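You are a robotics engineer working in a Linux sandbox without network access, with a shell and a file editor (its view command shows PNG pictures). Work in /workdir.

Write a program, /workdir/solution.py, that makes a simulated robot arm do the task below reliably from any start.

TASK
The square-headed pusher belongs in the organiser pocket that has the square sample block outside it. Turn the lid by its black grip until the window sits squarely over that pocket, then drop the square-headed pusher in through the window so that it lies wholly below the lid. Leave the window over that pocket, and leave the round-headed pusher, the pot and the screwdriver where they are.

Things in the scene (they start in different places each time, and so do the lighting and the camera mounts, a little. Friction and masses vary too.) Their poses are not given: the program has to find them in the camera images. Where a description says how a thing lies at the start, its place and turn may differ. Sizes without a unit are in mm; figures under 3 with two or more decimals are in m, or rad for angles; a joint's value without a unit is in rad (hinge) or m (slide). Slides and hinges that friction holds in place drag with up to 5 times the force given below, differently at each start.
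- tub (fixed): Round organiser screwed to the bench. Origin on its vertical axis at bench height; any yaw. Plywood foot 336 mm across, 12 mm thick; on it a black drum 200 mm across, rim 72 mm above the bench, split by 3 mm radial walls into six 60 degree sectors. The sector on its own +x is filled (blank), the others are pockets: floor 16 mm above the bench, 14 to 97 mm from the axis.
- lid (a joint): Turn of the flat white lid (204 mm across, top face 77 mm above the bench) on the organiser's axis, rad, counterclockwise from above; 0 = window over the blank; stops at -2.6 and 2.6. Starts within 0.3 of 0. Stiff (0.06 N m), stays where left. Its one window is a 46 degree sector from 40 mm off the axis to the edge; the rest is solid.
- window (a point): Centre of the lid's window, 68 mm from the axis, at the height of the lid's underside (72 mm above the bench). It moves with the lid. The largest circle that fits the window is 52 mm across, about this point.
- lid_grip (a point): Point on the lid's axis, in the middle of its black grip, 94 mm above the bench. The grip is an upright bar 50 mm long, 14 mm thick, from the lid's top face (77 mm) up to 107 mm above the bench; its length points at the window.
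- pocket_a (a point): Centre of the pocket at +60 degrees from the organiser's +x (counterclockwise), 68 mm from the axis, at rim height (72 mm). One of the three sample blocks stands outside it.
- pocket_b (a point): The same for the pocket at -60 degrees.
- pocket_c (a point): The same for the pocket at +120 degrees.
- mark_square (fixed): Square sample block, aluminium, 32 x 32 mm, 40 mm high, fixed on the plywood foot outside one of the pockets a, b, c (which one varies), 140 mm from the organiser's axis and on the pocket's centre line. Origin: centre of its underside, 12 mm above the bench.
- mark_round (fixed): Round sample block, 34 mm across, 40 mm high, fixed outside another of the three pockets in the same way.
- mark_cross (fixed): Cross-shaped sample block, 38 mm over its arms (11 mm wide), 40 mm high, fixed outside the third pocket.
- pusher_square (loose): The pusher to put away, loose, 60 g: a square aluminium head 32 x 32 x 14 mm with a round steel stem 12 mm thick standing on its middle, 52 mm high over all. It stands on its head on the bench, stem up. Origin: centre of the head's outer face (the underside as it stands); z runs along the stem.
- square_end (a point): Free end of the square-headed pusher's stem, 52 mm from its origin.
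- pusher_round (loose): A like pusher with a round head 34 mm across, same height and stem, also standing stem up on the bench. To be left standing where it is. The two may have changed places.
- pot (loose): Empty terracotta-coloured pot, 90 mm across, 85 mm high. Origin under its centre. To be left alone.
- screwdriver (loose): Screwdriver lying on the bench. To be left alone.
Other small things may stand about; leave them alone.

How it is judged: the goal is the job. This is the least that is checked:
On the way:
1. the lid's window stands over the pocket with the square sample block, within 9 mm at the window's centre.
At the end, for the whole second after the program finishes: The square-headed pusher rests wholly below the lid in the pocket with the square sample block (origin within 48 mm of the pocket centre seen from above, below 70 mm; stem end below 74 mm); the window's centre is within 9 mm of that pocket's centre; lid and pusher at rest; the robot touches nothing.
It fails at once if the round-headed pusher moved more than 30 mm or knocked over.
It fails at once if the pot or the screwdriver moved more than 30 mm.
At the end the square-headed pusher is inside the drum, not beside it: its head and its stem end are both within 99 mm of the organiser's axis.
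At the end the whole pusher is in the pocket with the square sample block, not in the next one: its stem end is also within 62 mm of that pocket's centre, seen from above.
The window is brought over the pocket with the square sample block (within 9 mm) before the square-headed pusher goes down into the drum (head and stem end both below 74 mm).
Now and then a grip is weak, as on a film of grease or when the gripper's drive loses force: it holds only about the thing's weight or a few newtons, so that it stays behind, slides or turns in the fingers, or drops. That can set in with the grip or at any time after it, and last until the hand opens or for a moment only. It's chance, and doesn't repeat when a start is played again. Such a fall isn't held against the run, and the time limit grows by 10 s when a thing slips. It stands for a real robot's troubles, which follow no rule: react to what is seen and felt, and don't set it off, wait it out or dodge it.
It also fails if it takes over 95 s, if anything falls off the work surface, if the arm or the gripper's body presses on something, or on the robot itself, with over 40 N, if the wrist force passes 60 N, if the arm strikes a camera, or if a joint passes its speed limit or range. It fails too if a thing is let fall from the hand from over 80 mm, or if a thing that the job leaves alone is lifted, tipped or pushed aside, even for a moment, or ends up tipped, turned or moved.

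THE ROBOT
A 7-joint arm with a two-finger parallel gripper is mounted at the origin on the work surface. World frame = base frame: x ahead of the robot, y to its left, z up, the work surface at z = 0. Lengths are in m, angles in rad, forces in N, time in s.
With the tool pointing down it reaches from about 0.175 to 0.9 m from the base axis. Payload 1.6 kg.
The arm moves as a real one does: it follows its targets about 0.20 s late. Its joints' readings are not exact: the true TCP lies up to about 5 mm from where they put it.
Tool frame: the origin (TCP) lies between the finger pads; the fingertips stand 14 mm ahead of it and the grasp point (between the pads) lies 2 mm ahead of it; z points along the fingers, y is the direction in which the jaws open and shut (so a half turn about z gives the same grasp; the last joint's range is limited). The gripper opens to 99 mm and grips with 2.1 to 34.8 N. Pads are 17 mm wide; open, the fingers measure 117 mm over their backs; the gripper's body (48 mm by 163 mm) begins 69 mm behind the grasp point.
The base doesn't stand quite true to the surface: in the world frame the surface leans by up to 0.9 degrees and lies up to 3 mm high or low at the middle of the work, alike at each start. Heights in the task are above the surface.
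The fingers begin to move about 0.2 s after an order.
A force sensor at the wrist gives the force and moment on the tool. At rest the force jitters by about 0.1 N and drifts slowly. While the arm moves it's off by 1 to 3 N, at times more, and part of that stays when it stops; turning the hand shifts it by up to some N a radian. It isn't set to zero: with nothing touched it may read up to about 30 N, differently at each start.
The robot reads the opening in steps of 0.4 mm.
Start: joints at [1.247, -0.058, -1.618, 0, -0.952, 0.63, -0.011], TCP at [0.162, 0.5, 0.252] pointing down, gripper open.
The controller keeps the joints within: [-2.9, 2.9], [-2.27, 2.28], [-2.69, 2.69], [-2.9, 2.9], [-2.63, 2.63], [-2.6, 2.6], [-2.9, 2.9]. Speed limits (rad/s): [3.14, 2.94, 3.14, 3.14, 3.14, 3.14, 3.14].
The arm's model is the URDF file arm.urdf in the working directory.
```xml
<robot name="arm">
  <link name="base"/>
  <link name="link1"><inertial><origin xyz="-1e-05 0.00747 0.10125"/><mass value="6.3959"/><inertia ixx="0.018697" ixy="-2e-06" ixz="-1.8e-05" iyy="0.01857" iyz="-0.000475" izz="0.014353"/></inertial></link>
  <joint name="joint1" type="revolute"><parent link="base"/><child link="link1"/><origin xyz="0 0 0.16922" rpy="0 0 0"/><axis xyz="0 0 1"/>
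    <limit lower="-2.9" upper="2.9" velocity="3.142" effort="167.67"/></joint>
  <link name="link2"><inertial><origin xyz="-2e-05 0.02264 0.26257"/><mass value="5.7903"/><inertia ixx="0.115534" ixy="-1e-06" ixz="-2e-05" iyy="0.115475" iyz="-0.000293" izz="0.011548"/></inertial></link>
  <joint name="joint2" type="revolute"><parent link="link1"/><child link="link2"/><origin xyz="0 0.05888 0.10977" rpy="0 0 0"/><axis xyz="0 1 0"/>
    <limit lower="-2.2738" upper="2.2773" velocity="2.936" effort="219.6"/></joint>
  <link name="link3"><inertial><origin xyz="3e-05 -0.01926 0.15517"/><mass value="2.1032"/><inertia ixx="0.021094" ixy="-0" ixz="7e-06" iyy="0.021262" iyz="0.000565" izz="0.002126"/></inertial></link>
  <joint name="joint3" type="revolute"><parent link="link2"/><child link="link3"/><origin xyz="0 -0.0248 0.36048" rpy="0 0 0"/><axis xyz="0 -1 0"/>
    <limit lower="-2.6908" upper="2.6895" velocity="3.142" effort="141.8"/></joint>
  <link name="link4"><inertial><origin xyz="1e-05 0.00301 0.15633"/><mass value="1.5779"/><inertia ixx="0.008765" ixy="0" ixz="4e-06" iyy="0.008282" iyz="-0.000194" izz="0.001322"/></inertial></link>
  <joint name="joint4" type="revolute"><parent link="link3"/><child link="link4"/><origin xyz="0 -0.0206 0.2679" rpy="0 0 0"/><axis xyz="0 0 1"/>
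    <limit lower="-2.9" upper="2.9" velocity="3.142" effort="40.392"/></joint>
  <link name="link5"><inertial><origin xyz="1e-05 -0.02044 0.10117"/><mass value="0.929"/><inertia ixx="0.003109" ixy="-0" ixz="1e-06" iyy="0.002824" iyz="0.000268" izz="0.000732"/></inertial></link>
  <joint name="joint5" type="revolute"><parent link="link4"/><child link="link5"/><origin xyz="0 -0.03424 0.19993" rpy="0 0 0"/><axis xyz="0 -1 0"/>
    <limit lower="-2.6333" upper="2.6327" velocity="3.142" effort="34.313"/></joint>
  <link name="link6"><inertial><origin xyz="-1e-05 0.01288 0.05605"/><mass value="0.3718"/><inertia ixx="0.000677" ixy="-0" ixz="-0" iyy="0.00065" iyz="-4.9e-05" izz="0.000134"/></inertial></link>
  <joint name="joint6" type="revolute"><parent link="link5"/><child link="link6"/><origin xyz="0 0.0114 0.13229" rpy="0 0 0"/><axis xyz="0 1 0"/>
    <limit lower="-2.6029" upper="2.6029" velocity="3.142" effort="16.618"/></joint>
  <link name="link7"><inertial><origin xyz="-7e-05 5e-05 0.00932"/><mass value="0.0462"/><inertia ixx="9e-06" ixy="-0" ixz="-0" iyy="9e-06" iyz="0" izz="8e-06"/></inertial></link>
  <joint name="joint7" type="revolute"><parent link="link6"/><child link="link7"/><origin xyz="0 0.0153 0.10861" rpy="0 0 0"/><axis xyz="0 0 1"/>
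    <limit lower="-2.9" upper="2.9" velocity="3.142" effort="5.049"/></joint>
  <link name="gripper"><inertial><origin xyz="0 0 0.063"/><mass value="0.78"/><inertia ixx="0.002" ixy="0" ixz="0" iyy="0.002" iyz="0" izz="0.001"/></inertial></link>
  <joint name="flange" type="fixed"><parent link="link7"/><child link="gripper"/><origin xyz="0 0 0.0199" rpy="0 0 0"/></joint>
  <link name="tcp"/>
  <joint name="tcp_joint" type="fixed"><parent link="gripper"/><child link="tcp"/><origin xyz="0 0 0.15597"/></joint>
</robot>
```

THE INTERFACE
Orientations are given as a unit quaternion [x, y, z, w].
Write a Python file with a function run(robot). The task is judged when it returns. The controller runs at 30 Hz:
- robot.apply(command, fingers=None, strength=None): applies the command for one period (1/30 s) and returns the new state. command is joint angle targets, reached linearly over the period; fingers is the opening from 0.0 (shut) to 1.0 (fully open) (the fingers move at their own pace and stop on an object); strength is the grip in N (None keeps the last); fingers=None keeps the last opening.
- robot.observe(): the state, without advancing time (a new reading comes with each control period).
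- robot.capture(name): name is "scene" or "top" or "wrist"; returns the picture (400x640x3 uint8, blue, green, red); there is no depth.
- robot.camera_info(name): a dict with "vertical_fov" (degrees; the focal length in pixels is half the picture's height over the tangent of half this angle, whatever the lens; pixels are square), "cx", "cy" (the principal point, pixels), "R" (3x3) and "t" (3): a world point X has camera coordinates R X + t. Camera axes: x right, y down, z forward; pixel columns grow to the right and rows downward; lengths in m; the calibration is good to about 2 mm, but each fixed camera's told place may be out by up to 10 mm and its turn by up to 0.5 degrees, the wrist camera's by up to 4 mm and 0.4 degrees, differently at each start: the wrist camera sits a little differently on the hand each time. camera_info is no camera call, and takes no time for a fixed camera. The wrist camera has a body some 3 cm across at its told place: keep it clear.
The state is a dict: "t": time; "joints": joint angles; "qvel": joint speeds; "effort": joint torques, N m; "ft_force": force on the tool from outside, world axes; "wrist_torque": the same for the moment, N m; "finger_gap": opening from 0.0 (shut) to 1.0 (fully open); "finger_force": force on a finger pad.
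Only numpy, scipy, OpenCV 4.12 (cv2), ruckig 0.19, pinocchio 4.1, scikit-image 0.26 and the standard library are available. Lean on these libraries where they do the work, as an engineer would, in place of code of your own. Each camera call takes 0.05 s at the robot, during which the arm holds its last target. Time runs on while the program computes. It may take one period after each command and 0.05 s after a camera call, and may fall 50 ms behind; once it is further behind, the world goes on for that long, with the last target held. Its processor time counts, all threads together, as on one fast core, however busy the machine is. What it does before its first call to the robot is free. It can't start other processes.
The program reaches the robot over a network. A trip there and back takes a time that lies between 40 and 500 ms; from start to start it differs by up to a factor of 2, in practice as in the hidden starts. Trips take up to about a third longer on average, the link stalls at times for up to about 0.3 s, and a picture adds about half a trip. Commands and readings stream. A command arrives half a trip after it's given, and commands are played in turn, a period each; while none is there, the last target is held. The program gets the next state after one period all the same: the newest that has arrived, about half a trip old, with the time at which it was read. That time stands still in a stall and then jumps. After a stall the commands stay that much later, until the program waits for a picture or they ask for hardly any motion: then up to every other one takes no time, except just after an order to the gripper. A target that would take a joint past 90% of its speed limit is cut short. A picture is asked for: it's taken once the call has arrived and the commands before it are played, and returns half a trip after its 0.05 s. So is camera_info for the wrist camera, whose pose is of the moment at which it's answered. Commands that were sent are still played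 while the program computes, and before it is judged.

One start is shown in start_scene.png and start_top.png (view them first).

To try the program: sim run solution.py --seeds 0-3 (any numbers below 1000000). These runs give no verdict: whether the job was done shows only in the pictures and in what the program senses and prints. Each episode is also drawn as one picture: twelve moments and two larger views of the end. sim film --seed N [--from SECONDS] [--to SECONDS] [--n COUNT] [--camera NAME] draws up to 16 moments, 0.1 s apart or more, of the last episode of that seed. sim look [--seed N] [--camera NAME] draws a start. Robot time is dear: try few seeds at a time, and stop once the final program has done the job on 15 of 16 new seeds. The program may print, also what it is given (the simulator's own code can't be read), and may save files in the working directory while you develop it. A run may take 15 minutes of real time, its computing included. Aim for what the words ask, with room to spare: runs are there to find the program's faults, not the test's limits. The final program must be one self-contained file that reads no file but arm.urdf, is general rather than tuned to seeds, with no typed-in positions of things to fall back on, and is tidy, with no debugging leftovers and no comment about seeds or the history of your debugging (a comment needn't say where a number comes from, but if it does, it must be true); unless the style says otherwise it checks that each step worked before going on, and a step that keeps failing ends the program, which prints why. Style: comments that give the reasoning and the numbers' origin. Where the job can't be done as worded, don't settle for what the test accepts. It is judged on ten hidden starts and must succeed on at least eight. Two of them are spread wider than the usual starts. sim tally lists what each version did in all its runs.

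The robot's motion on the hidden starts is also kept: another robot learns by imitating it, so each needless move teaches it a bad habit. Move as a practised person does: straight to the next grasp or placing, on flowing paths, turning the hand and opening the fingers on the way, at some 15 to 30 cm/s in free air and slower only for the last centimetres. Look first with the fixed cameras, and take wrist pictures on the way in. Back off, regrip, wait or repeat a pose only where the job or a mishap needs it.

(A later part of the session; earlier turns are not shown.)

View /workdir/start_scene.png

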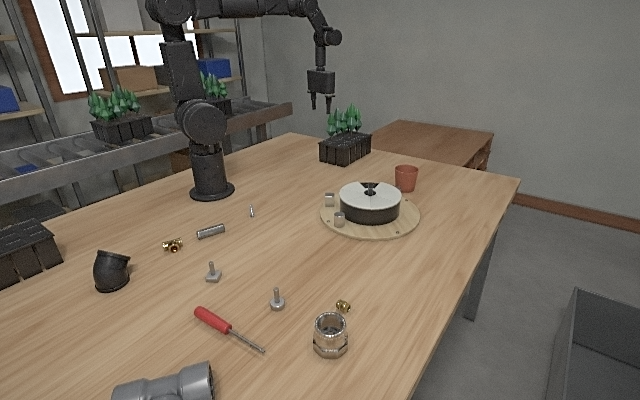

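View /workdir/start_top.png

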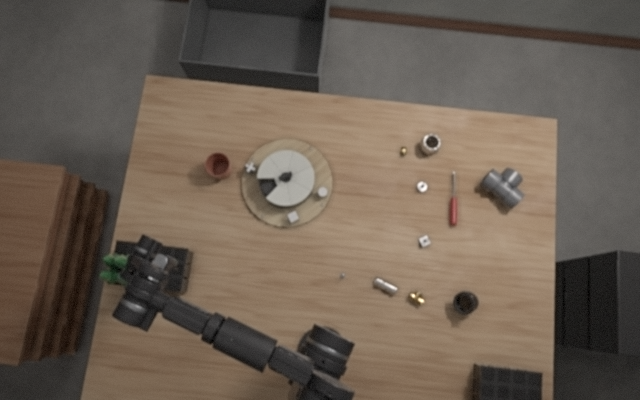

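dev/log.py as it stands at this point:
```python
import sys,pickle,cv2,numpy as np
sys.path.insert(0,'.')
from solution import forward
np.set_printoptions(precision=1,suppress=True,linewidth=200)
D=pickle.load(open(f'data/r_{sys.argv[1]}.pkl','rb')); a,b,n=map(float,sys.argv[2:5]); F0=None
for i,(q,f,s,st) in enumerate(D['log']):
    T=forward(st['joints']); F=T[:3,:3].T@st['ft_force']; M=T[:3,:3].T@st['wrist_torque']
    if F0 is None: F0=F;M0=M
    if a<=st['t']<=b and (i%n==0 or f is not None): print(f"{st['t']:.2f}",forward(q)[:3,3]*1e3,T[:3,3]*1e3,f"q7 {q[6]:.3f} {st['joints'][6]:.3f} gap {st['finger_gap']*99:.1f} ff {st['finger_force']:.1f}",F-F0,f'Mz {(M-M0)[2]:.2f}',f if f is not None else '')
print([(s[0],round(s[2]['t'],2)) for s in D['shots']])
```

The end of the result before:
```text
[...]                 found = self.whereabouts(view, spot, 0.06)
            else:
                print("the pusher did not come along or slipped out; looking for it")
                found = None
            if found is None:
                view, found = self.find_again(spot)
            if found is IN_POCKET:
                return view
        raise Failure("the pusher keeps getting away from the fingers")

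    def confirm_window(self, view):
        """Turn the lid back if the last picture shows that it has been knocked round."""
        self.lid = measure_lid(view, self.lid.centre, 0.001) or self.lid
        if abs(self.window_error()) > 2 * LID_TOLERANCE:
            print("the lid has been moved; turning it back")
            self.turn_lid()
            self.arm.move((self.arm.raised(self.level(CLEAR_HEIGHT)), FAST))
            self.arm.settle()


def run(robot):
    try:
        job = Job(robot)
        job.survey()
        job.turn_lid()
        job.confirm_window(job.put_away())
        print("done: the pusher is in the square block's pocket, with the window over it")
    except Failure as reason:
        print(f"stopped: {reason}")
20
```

```bash
cd /workdir; cat > dev/ins.py <<'E'
exec(open('dev/ly.py').read().split('rows=[]')[0])
for p in sorted(glob.glob('data/r_*')):
    D=pickle.load(open(p,'rb')); j=Job.__new__(Job); j.lid=Lid(*D['lid']); j.bystanders=[]
    v0,a0=view(D,len(D['shots'])-2)
    if a0.gap>.015: continue
    v,a=view(D,len(D['shots'])-1); t0=D['shots'][-2][2]['t']
    L=[l[3] for l in D['log'] if l[3]['t']>t0 and l[3]['finger_gap']*99<12.5]
    F=np.array([l['ft_force'] for l in L])-L[0]['ft_force']; tcp=forward(L[-1]['joints'])
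    places,r,an=j.places_round(j.lid.point(.06,j.lid.angle,0),.045)
    sc,P=search_pusher(EdgeMatcher(v,1-v.region(v.project(j.lid.window()),-2),brightness=.25),places+[0,0,.016],False)
    d=tcp[:3,3]-j.lid.point(DROP_RADIUS,j.lid.angle,0.08)
    print(p[7:-4],'tcp-target',d*1e3,'rest-tcp (tool)',(tcp[:3,:3].T@(P.place-tcp[:3,3]))[:2]*1e3,'Fmax',abs(F).max(0),round(sc,2))
E
python3 dev/ins.py; sed -n 235,480p solution.py; awk 'length>100 {print FILENAME":"NR": "length}' solution.py
```

```text
225796 tcp-target [ 0.869 -0.377 -0.308] rest-tcp (tool) [ 6.453 -6.455] Fmax [1.983 1.207 2.103] 0.77
227713 tcp-target [-1.826 -1.662  0.452] rest-tcp (tool) [-3.599  7.238] Fmax [1.738 1.692 1.219] 0.75
240598 tcp-target [-0.163  1.071  0.521] rest-tcp (tool) [ 0.136 -8.944] Fmax [1.358 1.937 1.56 ] 0.79
244906 tcp-target [ 0.575 -0.624 -0.108] rest-tcp (tool) [ 2.254 -8.46 ] Fmax [1.433 1.691 1.941] 0.76
271170 tcp-target [-1.22  -0.858  0.497] rest-tcp (tool) [11.331  3.088] Fmax [1.722 2.149 1.561] 0.67
301316 tcp-target [-0.408  0.496 -0.327] rest-tcp (tool) [-2.163  8.115] Fmax [1.542 2.49  1.385] 0.8
440530 tcp-target [-0.639  0.572  0.156] rest-tcp (tool) [-7.265 -6.673] Fmax [1.565 1.334 1.663] 0.78
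523924 tcp-target [ 0.974  0.885 -0.471] rest-tcp (tool) [-4.195 -5.484] Fmax [1.209 1.378 2.344] 0.72
557667 tcp-target [ 0.256  1.274 93.511] rest-tcp (tool) [-4.655 18.125] Fmax [0.468 0.763 0.577] 0.74
611478 tcp-target [ 0.609 -0.408  0.639] rest-tcp (tool) [-2.303  7.639] Fmax [1.189 2.143 2.074] 0.83
680064 tcp-target [ 2.481  0.321 -0.124] rest-tcp (tool) [3.491 7.013] Fmax [1.433 1.913 1.73 ] 0.78
708294 tcp-target [0.399 1.243 1.109] rest-tcp (tool) [-2.725 -7.036] Fmax [1.538 2.267 2.07 ] 0.72
776523 tcp-target [ 0.092  0.589 -0.314] rest-tcp (tool) [-2.109 -3.347] Fmax [1.636 1.712 3.116] 0.78
825827 tcp-target [ 0.129  1.038 -0.076] rest-tcp (tool) [4.04  4.049] Fmax [1.375 1.773 2.099] 0.59
826896 tcp-target [-0.962  2.76  -0.046] rest-tcp (tool) [-10.613   3.261] Fmax [1.666 1.567 3.048] 0.75
                since, last = self.state["t"], self.gap
            elif self.gap < start - 0.002 and self.state["t"] - since > 0.1:
                break
        return self.gap

    def open(self, opening, enough):
        """Open the fingers, and return as soon as the gap has reached `enough`."""
        self.tick(opening)
        for _ in range(90):
            if self.gap >= enough:
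                return
            self.tick()
        raise Failure("the fingers do not open")


# ========================================== Cameras ==========================================

class View:
    """A picture with its calibration.  `hidden` marks pixels to be ignored, such as the hand's."""

    def __init__(self, image, info, world_to_camera=None):
        self.image = image.astype(np.float32)
        self.focal = image.shape[0] / 2 / np.tan(np.radians(info["vertical_fov"]) / 2)
        self.centre = np.array([info["cx"], info["cy"]])
        self.T = told_pose(info) if world_to_camera is None else world_to_camera
        self.hidden = np.zeros(image.shape[:2], np.uint8)
        # Blue parts the white lid both from wood and from the black drum.
        self.blue = np.ascontiguousarray(self.image[..., 0])
        # Blue less the share of red that wood has is zero on wood, lit or shaded, and high on
        # the neutral grey of upward-facing metal.  (Upright metal faces mirror the wood.)
        blue, _, red = self.image[::4, ::4].reshape(-1, 3).T
        wood = (red > 60) & (red > 1.25 * blue)
        share = np.median(blue[wood] / red[wood]) if wood.any() else 0.6
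        self.metal = self.blue - np.float32(share) * self.image[..., 2]

    def project(self, points, T=None):
        local = transform(self.T if T is None else T, points)
        return local[..., :2] / local[..., 2:] * self.focal + self.centre

    def sample(self, channel, points, outside=0):
        """The channel's values at a 2D array of world points."""
        pixels = self.project(points).astype(np.float32)
        return cv2.remap(channel, pixels, None, cv2.INTER_LINEAR, borderValue=outside)

    def sees(self, points):
        return self.sample(self.hidden, points, outside=1) == 0

    def region(self, pixels, margin):
        """Mask of the pixels' convex hull, grown (or shrunk, if negative) by `margin` pixels."""
        mask = np.zeros_like(self.hidden)
        hull = cv2.convexHull(np.round(pixels).astype(np.int32))
        cv2.fillConvexPoly(mask, hull, 1)
        cv2.polylines(mask, [hull], True, int(margin > 0), 2 * abs(margin))
        return mask

    def hide(self, pixels, margin=3):
        self.hidden |= self.region(pixels, margin)


def told_pose(info):
    T = np.eye(4)
    T[:3, :3], T[:3, 3] = info["R"], info["t"]
    return T


def plane(xs, ys, z):
    return np.stack(np.broadcast_arrays(xs[:, None], ys[None, :], z), -1)


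def find_edges(channel, pixels, normals, reach):
    """Along each normal, the steepest fall of the channel within `reach` pixels.

    Returns the edge points and the slope there in grey levels per pixel.
    """
    offsets = np.arange(-reach - 1.5, reach + 1.6, 0.5)
    probes = pixels[:, None] + offsets[:, None] * normals[:, None]
    values = map_coordinates(channel, [probes[..., 1], probes[..., 0]], order=1, mode="nearest")
    fall = -2 * gaussian_filter1d(values, 1.5, axis=1, order=1)
    best = fall[:, 2:-2].argmax(1) + 2
    before, peak, after = (fall[np.arange(len(best)), best + k] for k in (-1, 0, 1))
    vertex = np.clip((before - after) / np.minimum(before - 2 * peak + after, -1e-6), -1, 1)
    return pixels + (offsets[best] + 0.25 * vertex)[:, None] * normals, peak


def right_of(pixels, ahead):
    """Unit normals on the right of the steps from `pixels` to `ahead`, as the picture is seen."""
    step = ahead - pixels
    return step[:, ::-1] * [-1, 1] / np.linalg.norm(step, axis=1, keepdims=True)


def fit_outline(channel, outline, guess, spread, reaches, hidden=None, min_slope=4.0):
    """Fit a model's outline to the edges in a picture.

    outline(x) gives, for parameters x, the outline's pixels and for each a second pixel a little
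    further along it, such that the channel is high on the left of that step in the picture.
    `spread` is how far x may be expected to lie from the guess.  Returns x and, per outline point,
    whether it was in view and whether an edge was found on it.
    """
    guess, spread = np.asarray(guess, float), np.asarray(spread, float)
    scaled = np.zeros(len(guess))
    height, width = channel.shape
    for reach in reaches:
        pixels, ahead = outline(guess + scaled * spread)
        normals = right_of(pixels, ahead)
        visible = np.all((pixels > 3) & (pixels < [width - 4, height - 4]), axis=1)
        if hidden is not None:
            visible &= map_coordinates(hidden, pixels.T[::-1], order=0) == 0
        edges, slope = find_edges(channel, pixels, normals, reach)
        used = visible & (slope > min_slope)

        def misfit(s):
            return ((outline(guess + s * spread)[0] - edges) * normals).sum(1)

        def residuals(s):
            # Stray edges count less and less (Cauchy loss); the prior stays quadratic.
            r = misfit(s)[used] / (0.3 * reach)
            return np.r_[np.sign(r) * np.sqrt(np.log1p(r * r)), s]

        scaled = least_squares(residuals, scaled, method="lm", max_nfev=60, ftol=1e-3).x
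    return guess + scaled * spread, visible, used & (np.abs(misfit(scaled)) < 1.2)


def along(corners, count):
    """`count` points on each side of a polyline, clear of its corners, and each side's direction."""
    corners = np.asarray(corners, float)
    sides = np.diff(corners, axis=0)
    points = corners[:-1, None] + np.linspace(0.1, 0.9, count)[:, None] * sides[:, None]
    directions = sides / np.linalg.norm(sides, axis=1, keepdims=True)
    return points.reshape(-1, 3), np.repeat(directions, count, axis=0)


def traced(view, T, points, directions):
    """A 3D outline as fit_outline wants it; counterclockwise from above has the inside high."""
    return view.project(points, T), view.project(points + 1e-4 * directions, T)


class WristCamera:
    """The wrist camera, with its mount corrected from the fingers it sees."""

    # Outline of the finger on the tool's +y side (mm, y from the pad's face): the front of its
    # slide, the backs of its shank and blade, and its tip.  Measured in wrist pictures whose
    # mount had been found by viewing the lid from several turns of the hand.
    FINGER_EDGES = 1e-3 * np.array([
        [[-23.9, 22.0, -67.2], [-23.9, 13.0, -67.2]],
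        [[-12.0, 10.65, -60.7], [-12.6, 8.65, -37.7]],
        [[-7.5, 8.7, -23.5], [-7.9, 6.3, 9.5]],
        [[-7.4, 5.0, 14.05], [-7.4, 3.3, 14.05]]])
    # Boxes round blade, shank and slide, from the same pictures, for masking them.
    FINGER_BOXES = 1e-3 * np.array([box((-8, 8), (0, 8), (14, -35)),
                                    box((-13, 13), (3, 11), (-33, -67)),
                                    box((-24, 0), (8, 26), (-67, -80))])
    BODY = 1e-3 * box((-15, 30), (-80, 80), (-67,))

    def __init__(self, arm):
        self.arm = arm
        self.info = arm.robot.camera_info("wrist")
        self.tool_to_camera = told_pose(self.info) @ forward(arm.robot.observe()["joints"])
        self.calibrated = False

    def look(self):
        arm = self.arm
        arm.settle()
        image = arm.robot.capture("wrist")
        arm.state = arm.robot.observe()
        view = View(image, self.info)
        if not self.calibrated:
            self.calibrate(view, arm.gap)
        view.T = self.tool_to_camera @ np.linalg.inv(arm.frame)
        view.hide(view.project(self.BODY, self.tool_to_camera))
        for part, side in itertools.product(self.FINGER_BOXES, (1, -1)):
            corners = (part + [0, arm.gap / 2, 0]) * [1, side, 1]
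            view.hide(view.project(corners, self.tool_to_camera))
        return view

    def calibrate(self, view, gap):
        edges = self.FINGER_EDGES + [0, gap / 2, 0]
        sides = [along(edge, 8) for edge in [*edges[:, ::-1], *(edges * [1, -1, 1])]]
        points, directions = (np.vstack(part) for part in zip(*sides))

        def mount(x):
            return rigid(x[:3], x[3:]) @ self.tool_to_camera

        def outline(x):
            return traced(view, mount(x), points, directions)

        # The told mount is out by up to 4 mm and 0.4 degrees, which moves the nearest edges by
        # 15 pixels.  So first try shifts for the one that best has dark inside and light outside.
        shifts = 1e-3 * box(np.linspace(-5, 5, 15), np.linspace(-5, 5, 15), np.linspace(-4, 4, 5))
        pixels = view.project(transform(self.tool_to_camera, points) + shifts[:, None], np.eye(4))
        light = np.log(cv2.GaussianBlur(view.image.mean(2), (0, 0), 1.0) + 20)
        across = 1.5 * right_of(*outline(np.zeros(6)))
        outside, inside = (cv2.remap(light, np.float32(pixels + side * across), None, cv2.INTER_LINEAR)
                           for side in (1, -1))
        shift = shifts[np.minimum(outside - inside, 0.6).sum(1).argmax()]
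        x, _, found = fit_outline(-view.image.mean(2), outline, np.r_[shift, 0, 0, 0],
                                  [0.002] * 3 + [0.003] * 3, (3, 2, 2))
        if found.mean() > 0.6:
            self.tool_to_camera, self.calibrated = mount(x), True


# ================================ Recognising flat shapes ================================

def outline_of(shape):
    """Corners of a top face, counterclockwise."""
    if shape == "round":
        return 0.017 * heading(np.linspace(0, 2 * np.pi, 33))
    quarter = {"square": [(16, -16)], "cross": [(19, -5.5), (19, 5.5), (5.5, 5.5)]}[shape]
    corners = [complex(*corner) * 1j ** k for k in range(5) for corner in quarter]
    return 1e-3 * np.array([(c.real, c.imag, 0) for c in corners[:4 * len(quarter) + 1]])


class ShapeMatcher:
    """Tells square, round and cross-shaped metal top faces apart, by correlating templates with the
    picture redrawn on the faces' plane at 1 mm a pixel."""
    HALF = 26  # half a template's width: the largest shape and a margin of background

    def __init__(self, blur):
        """`blur` in mm: about a pixel of the camera in question."""
        turns = np.radians(np.arange(0, 90, 7.5))
        self.kinds = [("round", 0.0)] + [(shape, yaw) for shape in ("square", "cross") for yaw in turns]
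        size, pictures = 2 * self.HALF + 1, []
        for shape, yaw in self.kinds:
            corners = transform(rigid([0, 0, 0], [0, 0, yaw]), outline_of(shape))
            fine = np.zeros((size * 8, size * 8), np.float32)
            cv2.fillPoly(fine, [np.round(corners[:, 1::-1] * 8000 + size * 4 - 0.5).astype(np.int32)], 1)
            picture = cv2.resize(fine, (size, size), interpolation=cv2.INTER_AREA)
            pictures.append(cv2.GaussianBlur(picture, (0, 0), blur).ravel())
        self.templates = np.column_stack(pictures)

    def redraw(self, view, near, slack):
        """The centres within `slack` mm of a point, and what is seen of the plane round them."""
        steps = np.arange(-self.HALF - slack, self.HALF + slack + 1) * 1e-3
        points = plane(near[0] + steps, near[1] + steps, near[2])
        seen = np.float32(view.sees(points))
        return (points[self.HALF:-self.HALF, self.HALF:-self.HALF].reshape(-1, 3), seen,
                np.maximum(view.sample(view.metal, points), 0) * seen)

    def match(self, view, near, reach):
        """Each shape's best fit within `reach` of a point: {shape: (correlation, centre, yaw)}."""
        size = 2 * self.HALF + 1
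        # The round template roughly places any of the shapes; all are then tried round there.
        centres, _, patch = self.redraw(view, near, round(reach * 1000))
        rough = cv2.matchTemplate(patch, self.templates[:, 0].reshape(size, size), cv2.TM_CCOEFF_NORMED)
        centres, seen, patch = self.redraw(view, centres[rough.argmax()], 4)
        # Hidden pixels are left out of the correlation: they speak neither for nor against.
        w, p = (sliding_window_view(a, (size, size)).reshape(len(centres), -1) for a in (seen, patch))
solution.py:358: 101
solution.py:426: 103
solution.py:454: 104
solution.py:459: 105
solution.py:477: 104
solution.py:480: 102
solution.py:627: 103
solution.py:630: 101
solution.py:678: 102
solution.py:704: 104
solution.py:789: 101
solution.py:960: 103
solution.py:974: 106
solution.py:983: 107
solution.py:994: 101
solution.py:1042: 102
solution.py:1075: 102
solution.py:1130: 105
solution.py:1138: 101
solution.py:1171: 112
```

```bash
cd /workdir; wc -l solution.py; grep -nE '^\s*(def|class) ' solution.py | awk -F'[ (:]+' '{print $3}' | sort | uniq -d; python3 dev/log.py 244906 25 27 4 | cut -c1-110; sim film --seed 18 --from 25.6 --to 26.7 --n 12 --camera wrist
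```

```bash
cd /workdir; sed -n 480,960p solution.py
```

```text
1220 solution.py
__init__
outline
25.08 [590.6 177.  106.9] [590.  176.8 140.5] q7 -0.410 -0.399 gap 11.4 ff 15.0 [-2.6 -4.   1.3] Mz 0.01 
25.21 [590.6 177.   97.6] [589.5 176.7 125.6] q7 -0.410 -0.406 gap 11.4 ff 15.0 [-1.4 -4.2  0.4] Mz 0.02 
25.33 [590.6 177.   89.2] [590.4 176.9 116.2] q7 -0.410 -0.409 gap 11.4 ff 15.0 [-2.5 -2.8  0.4] Mz 0.02 
25.48 [590.6 177.   84.4] [590.9 177.1 106.8] q7 -0.410 -0.410 gap 11.4 ff 15.0 [-2.2 -3.2  0.8] Mz 0.02 
25.58 [590.6 177.   83.3] [590.8 177.1  99.2] q7 -0.410 -0.410 gap 11.4 ff 15.0 [-1.5 -3.2  0.3] Mz 0.02 
25.73 [590.6 177.   83.3] [590.5 177.   90.2] q7 -0.410 -0.410 gap 11.4 ff 15.0 [-2.7 -3.4  0.8] Mz 0.02 
25.84 [590.6 177.   83.3] [590.4 177.   86.1] q7 -0.410 -0.410 gap 11.4 ff 15.0 [-2.  -3.4  0.5] Mz 0.03 0.222
25.88 [590.6 177.   83.3] [590.4 177.   85.3] q7 -0.410 -0.410 gap 11.4 ff 15.0 [-1.2 -3.8  0.8] Mz 0.03 
26.02 [590.6 177.   83.3] [590.6 177.   83.9] q7 -0.410 -0.410 gap 11.4 ff 15.0 [-1.9 -3.5  0.7] Mz 0.02 
26.15 [590.6 177.   83.3] [590.8 177.1  83.8] q7 -0.410 -0.410 gap 11.4 ff 15.0 [-1.9 -3.5  0.4] Mz 0.02 
26.28 [590.6 177.   83.3] [590.9 177.1  83.7] q7 -0.410 -0.410 gap 18.8 ff 0.0 [-1.6 -3.2 -0.4] Mz 0.02 
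26.41 [590.6 177.   85.3] [590.9 177.1  83.6] q7 -0.410 -0.410 gap 21.6 ff 0.0 [-1.6 -3.7 -0.2] Mz 0.02 
26.54 [590.6 177.   99.5] [590.7 177.1  83.4] q7 -0.410 -0.410 gap 22.0 ff 0.0 [-1.7 -3.4  0. ] Mz 0.02 
26.66 [590.6 177.  129.8] [590.7 177.1  83.4] q7 -0.410 -0.410 gap 22.0 ff 0.0 [-1.5 -3.4  0.1] Mz 0.03 
26.80 [590.6 177.  159.5] [589.4 176.7  85.3] q7 -0.410 -0.410 gap 22.0 ff 0.0 [-1.7 -4.   0.9] Mz 0.02 
26.93 [590.6 177.  173. ] [589.1 176.6 100.1] q7 -0.410 -0.410 gap 22.0 ff 0.0 [-1.3 -2.7 -0.4] Mz 0.02 
[('top', 0.45), ('wrist', 3.57), ('wrist', 9.07), ('wrist', 12.5), ('wrist', 19.13), ('wrist', 24.26), ('wrist
picture: /workdir/pics/part_0_18.png
```

```text
        w, p = (sliding_window_view(a, (size, size)).reshape(len(centres), -1) for a in (seen, patch))
        count, total, t = w.sum(1, keepdims=True) + 1e-6, p.sum(1, keepdims=True), self.templates
        shown = w @ t
        spread = np.einsum("ij,ij->i", p, p)[:, None] - total ** 2 / count
        scores = (p @ t - total * shown / count) / np.sqrt(
            np.maximum(spread, 1) * np.maximum(w @ t ** 2 - shown ** 2 / count, 1))
        scores[shown < 0.5 * t.sum(0)] = 0
        best = {}
        for k in np.argsort(scores.max(0)):
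            shape, yaw = self.kinds[k]
            best[shape] = (scores[:, k].max(), centres[scores[:, k].argmax()], yaw)
        return best


WRIST_SHAPES, TOP_SHAPES = ShapeMatcher(1.0), ShapeMatcher(3.5)


# ======================================= The organiser =======================================

class Lid:
    """Centre of the lid's top face and heading of the window."""

    def __init__(self, centre, angle):
        self.centre, self.angle = np.array(centre), angle

    def bench_height(self, place):
        """Height of the bench at a place, carried over from the lid's measured height."""
        dx, dy = (place[..., :2] - self.centre[:2]).T
        return self.centre[2] - LID_TOP + BENCH_LEAN[0] * dy - BENCH_LEAN[1] * dx

    def point(self, radius, angle, height):
        """World point at polar coordinates about the axis and a height above the bench."""
        place = self.centre + radius * heading(angle)
        return np.r_[place[:2], self.bench_height(place) + height]

    def rim(self):
        return self.centre + LID_RADIUS * heading(np.linspace(0, 2 * np.pi, 48))

    def window(self):
        """Corners of the window, as far out as the drum's wall."""
        angles = self.angle + np.linspace(-1, 1, 5) * WINDOW_HALF_ANGLE
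        return self.centre + np.vstack([WINDOW_INNER * heading(angles[[-1, 0]]),
                                        POCKET_OUTER * heading(angles)])


def lid_outline():
    """The lid's rim and the two sides of its window, window towards +x."""
    angles = np.linspace(WINDOW_HALF_ANGLE + 0.05, 2 * np.pi - WINDOW_HALF_ANGLE - 0.05, 100)
    parts = [(LID_RADIUS * heading(angles), heading(angles + np.pi / 2))]
    for side, radii in ((1, (WINDOW_INNER, LID_RADIUS)), (-1, (LID_RADIUS, WINDOW_INNER))):
        parts.append(along(np.outer(radii, heading(side * WINDOW_HALF_ANGLE)), 20))
    return [np.vstack(part) for part in zip(*parts)]


LID_POINTS, LID_DIRECTIONS = lid_outline()
ON_WINDOW = np.arange(len(LID_POINTS)) >= 100


def search_lid(view, xs, ys):
    """Centre of the best white disc of the lid's size on a grid of 3 mm."""
    points = plane(xs, ys, LID_TOP)
    picture = view.sample(view.image, points)
    white = picture[..., 0] - np.abs(picture[..., 2] - picture[..., 0])
    r = 0.003 * np.hypot(*np.mgrid[-42:43, -42:43])
    inside, outside = (r > 0.03) & (r < 0.1), (r > 0.106) & (r < 0.125)
    score = cv2.filter2D(white, -1, np.float32(inside / inside.sum() - outside / outside.sum()))
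    if score.max() < 20:
        raise Failure("the organiser's white lid is not in the picture")
    return points[np.unravel_index(score.argmax(), score.shape)]


def search_window(view, centre):
    """Heading of the sector that best explains which parts of the lid in view are dark."""
    angles = np.radians(np.arange(360))
    points = centre + np.linspace(0.046, 0.09, 12)[:, None, None] * heading(angles)
    values, seen = view.sample(view.blue, points), view.sees(points)
    darkness = ((0.6 * np.median(values[seen]) - values) * seen).sum(0)
    sector = np.abs(wrap(angles[:, None] - angles)) < WINDOW_HALF_ANGLE
    return angles[(sector @ darkness).argmax()]


def measure_lid(view, centre, spread):
    """Fit rim and window in a wrist picture.  `spread` is how far the centre may be out."""
    def outline(x):
        frame = rigid(x[:3], BENCH_LEAN) @ rigid([0, 0, 0], [0, 0, x[3]])
        return traced(view, view.T @ frame, LID_POINTS, LID_DIRECTIONS)

    start = np.r_[centre, search_window(view, centre)]
    x, visible, found = fit_outline(view.blue, outline, start, [spread] * 3 + [0.1],
                                    (8, 4, 2, 2), view.hidden)
    if found.sum() < max(0.6 * visible.sum(), 25) or found[ON_WINDOW].sum() < 6:
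        return None
    return Lid(x[:3], x[3])


def read_blocks(view, shapes, lid):
    """Headings of the three blocks, the square one first, and the margin by which that reading
    beats the best one that has the square block elsewhere."""
    view.hide(view.project(lid.rim()), 1)
    # The lid starts within 0.3 of the blank, so the blocks' known pattern is sought near there.
    yaws = lid.angle + np.radians(np.arange(-28, 29))
    steps = np.linspace(-0.008, 0.008, 5)
    patch = plane(steps, steps, BLOCK_TOP - LID_TOP).reshape(-1, 3)
    centres = lid.centre + BLOCK_RADIUS * heading(yaws[:, None] + POCKET_ANGLES)
    points = (centres[:, :, None] + patch).reshape(len(yaws), -1, 3)
    shine = np.sqrt(np.maximum(view.sample(view.metal, points), 0)) * view.sees(points)
    yaw = yaws[gaussian_filter1d(shine.mean(1), 2).argmax()]

    matches = [shapes.match(view, lid.point(BLOCK_RADIUS, yaw + pocket, BLOCK_TOP), 0.008)
               for pocket in POCKET_ANGLES]
    # There is one block of each shape, so all three vote on where the square one is.
    votes = {order: sum(match[shape][0] for match, shape in zip(matches, order))
             for order in itertools.permutations(("square", "round", "cross"))}
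    order = max(votes, key=votes.get)
    square = order.index("square")
    rival = max(vote for other, vote in votes.items() if other[square] != "square")
    offsets = [match[shape][1] - lid.centre for match, shape in zip(matches, order)]
    errors = [wrap(np.arctan2(dy, dx) - yaw - pocket)
              for (dx, dy, _), pocket in zip(offsets, POCKET_ANGLES)]
    return yaw + np.median(errors) + np.roll(POCKET_ANGLES, -square), votes[order] - rival


# ======================================== The pusher ========================================

# A toppled pusher lies flat on a side of its head, or is propped on the end of its stem.  These are
# the angles of its stem from upright.
LYING_TILTS = np.pi / 2 + np.array([0, np.arctan2((HEAD_WIDTH - STEM_WIDTH) / 2,
                                                  PUSHER_HEIGHT - HEAD_HEIGHT)])
LYING_GRASP = 0.035  # along the stem from the origin; the pads then clear the head by 8 mm or more


def lying_grasp_height(tilt):
    """Height of the stem's axis at LYING_GRASP; the pusher rests on its head's inner edge."""
    return HEAD_WIDTH / 2 * np.sin(tilt) + (LYING_GRASP - HEAD_HEIGHT) * np.cos(tilt)


class Pusher(NamedTuple):
    """The square pusher at rest."""
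    place: np.ndarray  # the point under where its stem is gripped, on whatever it rests on
    yaw: float         # heading of a side of the head; if lying, of the stem's free end
    tilt: float = 0.0  # 0 if it stands, else one of LYING_TILTS


IN_POCKET = "in the pocket"


def list_pushers(top, lid):
    """Places that look like a pusher from the top camera: the best two, squarer first, then others."""
    points = plane(np.arange(0.1, 0.9, 0.003), np.arange(-0.7, 0.7, 0.003), HEAD_HEIGHT)
    r = 0.003 * np.hypot(*np.mgrid[-13:14, -13:14])
    inside, outside = (np.float32(mask / mask.sum()) for mask in (r < 0.016, abs(r - 0.031) < 0.007))
    score = cv2.filter2D(top.sample(top.metal, points), -1, inside - outside)
    # Only what has bare bench round it and lies within reach, off the organiser, can be one.
    blue, _, red = cv2.split(top.sample(top.image, points))
    score[cv2.filter2D(np.float32((red > 50) & (red > 1.2 * blue)), -1, outside) < 0.65] = 0
    x, y = points[..., 0], points[..., 1]
    score[(np.hypot(x, y) < 0.25) | (np.hypot(x, y) > 0.82)] = 0
    score[np.hypot(x - lid.centre[0], y - lid.centre[1]) < FOOT_RADIUS] = 0
    found = []
    for _ in range(6):
        i, j = np.unravel_index(score.argmax(), score.shape)
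        if score[i, j] <= 0:
            break
        cv2.circle(score, (int(j), int(i)), 12, 0, -1)
        fits = TOP_SHAPES.match(top, points[i, j], 0.005)
        square, round_ = fits["square"], fits["round"]
        found.append((max(square[0], round_[0]), square[0] - round_[0], square[1]))
    found.sort(key=lambda entry: -entry[0])
    found[:2] = sorted(found[:2], key=lambda entry: -entry[1])
    return [place for _, _, place in found[:4]]


HEAD_POINTS, HEAD_DIRECTIONS = along(outline_of("square"), 12)


def measure_pusher(view, near, reach):
    """The square pusher standing on the bench within `reach` of the point `near` on it, or None."""
    near = near + [0, 0, HEAD_HEIGHT]
    fits = WRIST_SHAPES.match(view, near, reach)
    score, centre, yaw = fits["square"]
    if score < 0.7 or score < fits["round"][0]:
        return None
    half = STEM_WIDTH / 2
    stem = centre + box((-half, half), (-half, half), (0, PUSHER_HEIGHT - HEAD_HEIGHT))

    def outline(x):
        return traced(view, view.T @ rigid(x[:3], [0, 0, x[3]]), HEAD_POINTS, HEAD_DIRECTIONS)

    # The head's size in the picture says little about its height, so that is held tightly.
    x, visible, found = fit_outline(view.metal, outline, np.r_[centre, yaw],
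                                    [0.003, 0.003, 0.0007, 0.1], (3, 2),
                                    view.hidden | view.region(view.project(stem), 2), 2.0)
    if found.sum() < max(0.7 * visible.sum(), 18):
        return None
    return Pusher(x[:3] - [0, 0, HEAD_HEIGHT], x[3])


def head_edges():
    """Points on the head's twelve edges, their directions, and the normals of the faces that meet."""
    half = np.array([HEAD_WIDTH, HEAD_WIDTH, HEAD_HEIGHT]) / 2
    rows = []
    for k, s1, s2 in itertools.product(range(3), (-1, 1), (-1, 1)):
        direction, first, second = np.roll(np.eye(3), -k, axis=0) * [[1], [s1], [s2]]
        for u in (-0.4, 0.4) if k == 2 else (-0.75, -0.25, 0.25, 0.75):
            rows.append(((u * direction + first + second) * half + [0, 0, half[2]],
                         direction, first, second))
    return np.float32(rows).transpose(1, 0, 2)


class EdgeMatcher:
    """Scores poses of the pusher by how well its edges lie on like-directed edges in a picture.

    This asks neither for a wooden background nor for the pusher to be upright, so it serves in the
    hand, in the pocket and after a fall.  Clutter scores about 0, a perfect match 1.
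    """
    HEAD = head_edges()

    def __init__(self, view, ignore=0, expected=0.6, brightness=0.0):
        """`expected` is the share of the edges that must be in view for a full score.

        `brightness` weighs in plain light and dark, which parts the pusher's faces from each other
        better than metal does, but also brings in the wood's grain.
        """
        self.view, self.expected = view, expected
        smooth = cv2.GaussianBlur(np.dstack([view.metal, brightness * view.image[..., 1]]), (0, 0), 1.0)
        gx, gy = (cv2.Sobel(smooth, -1, *order, scale=1 / 8) for order in ((1, 0), (0, 1)))
        xx, yy, xy = (product[..., 0] + product[..., 1] for product in (gx * gx, gy * gy, gx * gy))
        usable = np.float32((view.hidden | ignore) == 0)
        # Doubled angles make an edge the same whichever side is the brighter.  Slopes under about
        # 1.5 grey levels a pixel are grain and noise, and fade out.
        weight = usable / (xx + yy + 1.5 ** 2)
        self.sharp = np.dstack([(yy - xx) * weight, -2 * xy * weight, usable])
        self.wide = cv2.GaussianBlur(self.sharp, (0, 0), 2.0)

    def score(self, origins, rotations, field):
        """One score for each pose (origin, rotation matrix)."""
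        view = self.view
        R = np.float32(view.T[:3, :3] @ rotations)
        t = np.float32(transform(view.T, origins))
        eye = -(t[:, None] @ R)[:, 0]  # the camera in the pusher's frame
        points, directions, first, second = self.HEAD
        facing = [eye @ n.T > (n * points).sum(1) for n in (first, second)]
        # Upright faces mirror their surroundings, so edges of the upper face count the most.
        upper = np.maximum(rotations[:, 2] @ first.T, rotations[:, 2] @ second.T) > 0.7
        weights = (facing[0] | facing[1]) * np.where(upper, 1.0, 0.3)

        # The stem shows two sides, which count by how long they look, and its end.
        across = eye * np.float32([1, 1, 0])
        across /= np.linalg.norm(across, axis=1, keepdims=True) + 1e-9
        side = across[:, [1, 0, 2]] * np.float32([-1, 1, 0])
        axis = np.broadcast_to(np.float32([0, 0, 1]), side.shape)
        length = np.linalg.norm(eye[:, :2], axis=1) / np.linalg.norm(eye, axis=1)
        stem = [(sign * side * STEM_WIDTH / 2 + axis * z, axis, length)
                for sign in (-1, 1) for z in (0.022, 0.029, 0.036, 0.043, 0.049)]
        for angle in np.radians([-30, 0, 30, 150, 180, 210]):
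            c, s = np.float32([np.cos(angle), np.sin(angle)])
            stem.append(((c * across + s * side) * STEM_WIDTH / 2 + axis * PUSHER_HEIGHT,
                         c * side - s * across, np.full(len(t), 0.5)))
        stem = [np.stack(part, 1) for part in zip(*stem)]

        def in_camera(of_head, of_stem):
            both = np.hstack([np.broadcast_to(of_head, (len(t), *of_head.shape)), of_stem])
            return both @ R.transpose(0, 2, 1)

        X, D = in_camera(points, stem[0]) + t[:, None], in_camera(directions, stem[1])
        weights = np.hstack([weights, stem[2]])
        ray = X[..., :2] / X[..., 2:]
        dx, dy = np.moveaxis(D[..., :2] - ray * D[..., 2:], -1, 0)
        seen = cv2.remap(field, np.float32(ray * view.focal + view.centre), None, cv2.INTER_LINEAR)
        agreement = (seen[..., 0] * (dx * dx - dy * dy) + seen[..., 1] * 2 * dx * dy)
        agreement /= dx * dx + dy * dy + 1e-9
        # A pose is judged on what is in view of it, but a mere glimpse cannot score high.
        evidence = np.maximum((weights * seen[..., 2]).sum(1), self.expected * weights.sum(1))
        return (weights * agreement).sum(1) / evidence

    def best(self, frames, starts, steps):
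        """Best (score, parameters), refining the most promising rows of `starts` on finer grids.

        frames(rows) gives origins and rotations; `steps` is the spacing of the starts.
        """
        chunks = np.array_split(starts, len(starts) // 4000 + 1)
        scores = np.concatenate([self.score(*frames(chunk), self.wide) for chunk in chunks])
        nudges = np.array(list(itertools.product(*[(-s, 0, s) if s else (0,) for s in steps])))
        rows = starts[np.argsort(-scores)[:20]]
        for scale in (0.5, 0.3, 0.15):
            trials = rows[:, None] + scale * nudges
            scores = self.score(*frames(trials.reshape(-1, len(steps))), self.sharp)
            scores = scores.reshape(len(rows), -1)
            rows = trials[np.arange(len(rows)), scores.argmax(1)]
        return scores.max(), rows[scores.max(1).argmax()]


def resting_frames(rows):
    """Origins and rotations for rows (x, y, z, yaw, tilt) with the meanings of Pusher."""
    rotations, tilt = Rotation.from_euler("ZY", rows[:, 3:]).as_matrix(), rows[:, 4:]
    lying = lying_grasp_height(tilt) * [0, 0, 1] - LYING_GRASP * rotations[..., 2]
    return rows[:, :3] + (tilt > 0) * lying, rotations


def search_pusher(matcher, places, may_lie=True):
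    """Best (score, Pusher) resting at one of the places, which are 4 mm apart."""
    if len(places) == 0:
        return -1.0, None
    step = np.radians(15)
    # The long straight edges of a lying pusher match grain and walls by chance more easily, hence
    # its handicap.
    kinds = [(box(step * np.arange(6), (0,)), 0.0), (box(step * np.arange(24), LYING_TILTS), 0.07)]
    matches = []
    for postures, handicap in kinds if may_lie else kinds[:1]:
        starts = np.c_[np.repeat(places, len(postures), axis=0), np.tile(postures, (len(places), 1))]
        score, row = matcher.best(resting_frames, starts, (0.004, 0.004, 0, step, 0))
        matches.append((score - handicap, Pusher(row[:3], *row[3:])))
        if score > CERTAIN:
            break
    return max(matches, key=lambda match: match[0])


def measure_in_hand(view, tcp, yaw, head_yaw):
    """The held pusher, given the upright hand's place and yaw; None if it is not made out.

    The jaws fix the stem sideways, but it can sit off the pads' middle, slide down, swing about the
    jaws' axis and spin.  Returns the middle of the head, the swing and the spin.
    """
    def frames(rows):
        off, slide, swing, spin = rows.T
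        turns = np.c_[np.full(len(rows), yaw), swing, head_yaw - yaw + spin]
        rotations = Rotation.from_euler("ZYZ", turns).as_matrix()
        held = tcp + off[:, None] * heading(yaw)
        return held - (STEM_GRASP_HEIGHT + slide[:, None]) * rotations[..., 2], rotations

    matcher = EdgeMatcher(view, expected=0.45, brightness=0.25)  # the fingers hide about half of it
    steps = (0.003, 0.004, 0.1, np.radians(15))
    score, row = matcher.best(frames, np.zeros((1, 4)), steps)
    # Unless it plainly sits as it was gripped, try every way it may have slipped.
    if score < CERTAIN:
        starts = box(range(-1, 2), range(-1, 7), range(-3, 4), range(-3, 3)) * steps
        slipped = matcher.best(frames, starts, steps)
        if slipped[0] > score + 0.08:
            score, row = slipped
    if score < 0.4:  # half hidden, it scores lower here than elsewhere
        return None
    origins, rotations = frames(row[None])
    return origins[0] + HEAD_HEIGHT / 2 * rotations[0, :, 2], row[2], row[3]


# ========================================== The job ==========================================

class Job:
    def __init__(self, robot):
        self.arm = Arm(robot)
        self.camera = WristCamera(self.arm)
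        top = View(robot.capture("top"), robot.camera_info("top"))
        centre = search_lid(top, np.arange(0.15, 0.95, 0.003), np.arange(-0.7, 0.7, 0.003))
        self.lid = Lid(centre, search_window(top, centre))
        self.blocks, _ = read_blocks(top, TOP_SHAPES, self.lid)
        self.candidates = list_pushers(top, self.lid)
        self.bystanders = []  # places of the things that look like the pusher but are not

    @property
    def pocket(self):
        """Heading of the pocket with the square block."""
        return self.blocks[0]

    def level(self, height):
        """World z of a height above the bench at the organiser."""
        return self.lid.bench_height(self.lid.centre) + height

    # ---- The lid ----

    def grip_yaw(self):
        """Hand yaw along the lid's grip, nearest the present one, with room for the turn.

        The lid's travel (under 140 degrees) and a half turn together fit in joint 7's range, so
        there always is one.
        """
        now, lid = self.arm.pose[3], self.lid
        turn = wrap(self.pocket - lid.angle)
        yaws = now + wrap(lid.angle - now, np.pi) + np.pi * np.arange(-2, 3)
        fitting = [yaw for yaw in yaws
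                   if max(abs(wrist_angle(lid.centre, yaw + t)) for t in (0, turn)) < WRIST_RANGE]
        if not fitting:
            raise Failure("the wrist has no room to turn the lid")
        return min(fitting, key=lambda yaw: abs(yaw - now))

    def survey(self):
        """From above the grip, measure the lid and read the blocks."""
        arm, rough, yaw = self.arm, self.lid, self.grip_yaw()
        for attempt in range(ATTEMPTS):
            # A look that fails is repeated from higher up and with the hand turned, which
            # changes what the fingers hide and where the light glints.
            turned = yaw + 0.4 * attempt * np.sign(wrist_angle(rough.centre, yaw))
            arm.move((pose_at(rough.centre, LID_VIEW_HEIGHT + 0.02 * attempt, turned), FAST),
                     opening=GRIP_OPENING)
            view = self.camera.look()
            steps = np.arange(-0.165, 0.165, 0.003)
            centre = search_lid(view, rough.centre[0] + steps, rough.centre[1] + steps)
            lid = measure_lid(view, centre, 0.004)
            if lid is None or not self.camera.calibrated:
                continue
            blocks, margin = read_blocks(view, WRIST_SHAPES, lid)
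            # A clear view wins by about 0.1; less will do if the top camera said the same.
            if margin > (0.02 if abs(wrap(blocks[0] - self.pocket)) < 0.2 else 0.05):
                self.lid, self.blocks = lid, blocks
                # The top camera is out by much the same at the pushers as at the lid.
                self.candidates = [place + lid.centre - rough.centre for place in self.candidates]
                return
        raise Failure("the wrist camera cannot make out the lid and the square block")

    def window_error(self):
        return wrap(self.pocket - self.lid.angle)

    def turn_lid(self):
        """Grip the lid, turn it and look; again if the window has not come all the way."""
        arm = self.arm
        for _ in range(ATTEMPTS):
            centre, yaw = self.lid.centre, self.grip_yaw()
            grasp = pose_at(centre, self.level(LID_GRASP_HEIGHT), yaw)
            above = pose_at(centre, self.level(GRIP_TOP + FINGERTIP + 0.015), yaw)
            if arm.pose[2] > above[2]:
                arm.move((above, FAST), (grasp, SLOW), opening=GRIP_OPENING)
            else:
                if abs(yaw - arm.pose[3]) > 0.2:
                    arm.open(SLIP_OPENING, SLIP_OPENING - 0.01)
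                arm.move((grasp, SLOW))
            held = abs(arm.close(LID_FORCE) - GRIP_THICKNESS) < 0.003
            if held:
                # A grip that turns in the fingers prises them apart; one held off its axis pushes
                # the wrist sideways.
                rest = arm.force
                held = arm.move((grasp + [0, 0, 0, self.window_error(), 0], SLOW), turn_rate=TURN,
                                stop_if=lambda: arm.gap > GRIP_THICKNESS + 0.008
                                or np.linalg.norm(arm.force - rest) > 30)
                arm.settle()
            # The window is checked from where the hand is, between the opened fingers.
            opening = GRIP_OPENING if held and arm.gap < GRIP_THICKNESS + 0.003 else SLIP_OPENING
            arm.open(opening, opening - 0.01)
            self.check_lid()
            if abs(self.window_error()) < LID_TOLERANCE:
                return
            print(f"the window is {np.degrees(self.window_error()):.0f} degrees off; turning again")
        raise Failure("the lid does not come round to the square block's pocket")

    def check_lid(self):
        """Measure the lid again, rising for a fuller view if the hand hides too much of it."""
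        arm = self.arm
        lid = measure_lid(self.camera.look(), self.lid.centre, 0.001)
        if lid is None:
            arm.move((pose_at(arm.pose, LID_VIEW_HEIGHT, arm.pose[3]), FAST))
            lid = measure_lid(self.camera.look(), self.lid.centre, 0.002)
        if lid is None:
            raise Failure("the wrist camera cannot make out the lid's window")
        self.lid = lid

    # ---- Finding the pusher ----

    def roomy_yaw(self, place):
        """The hand's present yaw, as far as that leaves joint 7 the eighth of a turn needed to
        square the head to the window.  The stem is round, so any yaw grips it."""
        yaw = self.arm.pose[3]
        for spot in (self.lid.point(DROP_RADIUS, self.pocket, 0), place):
            angle, room = wrist_angle(spot, yaw), WRIST_RANGE - np.pi / 4
            yaw += angle - np.clip(angle, -room, room)
        return yaw

    def find_pusher(self):
        """Go over the likeliest place and measure the square pusher there; else try the next."""
        arm = self.arm
        for height in (PUSHER_VIEW_HEIGHT, CARRY_HEIGHT):
            for k, candidate in enumerate(self.candidates):
                place = np.r_[candidate[:2], self.lid.bench_height(candidate)]
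                arm.move((arm.raised(self.level(CLEAR_HEIGHT)), FAST),
                         (pose_at(place, place[2] + height, self.roomy_yaw(place)), FAST),
                         opening=STEM_OPENING)
                pusher = measure_pusher(self.camera.look(), place, 0.02)
                if pusher:
                    self.bystanders = self.candidates[:k] + self.candidates[k + 1:2]
                    return pusher
        raise Failure("the square-headed pusher is not to be seen")

    def places_round(self, spot, reach):
        """A 4 mm grid on the bench within reach of a spot, with radii and headings from the window."""
```

View /workdir/pics/part_0_18.png

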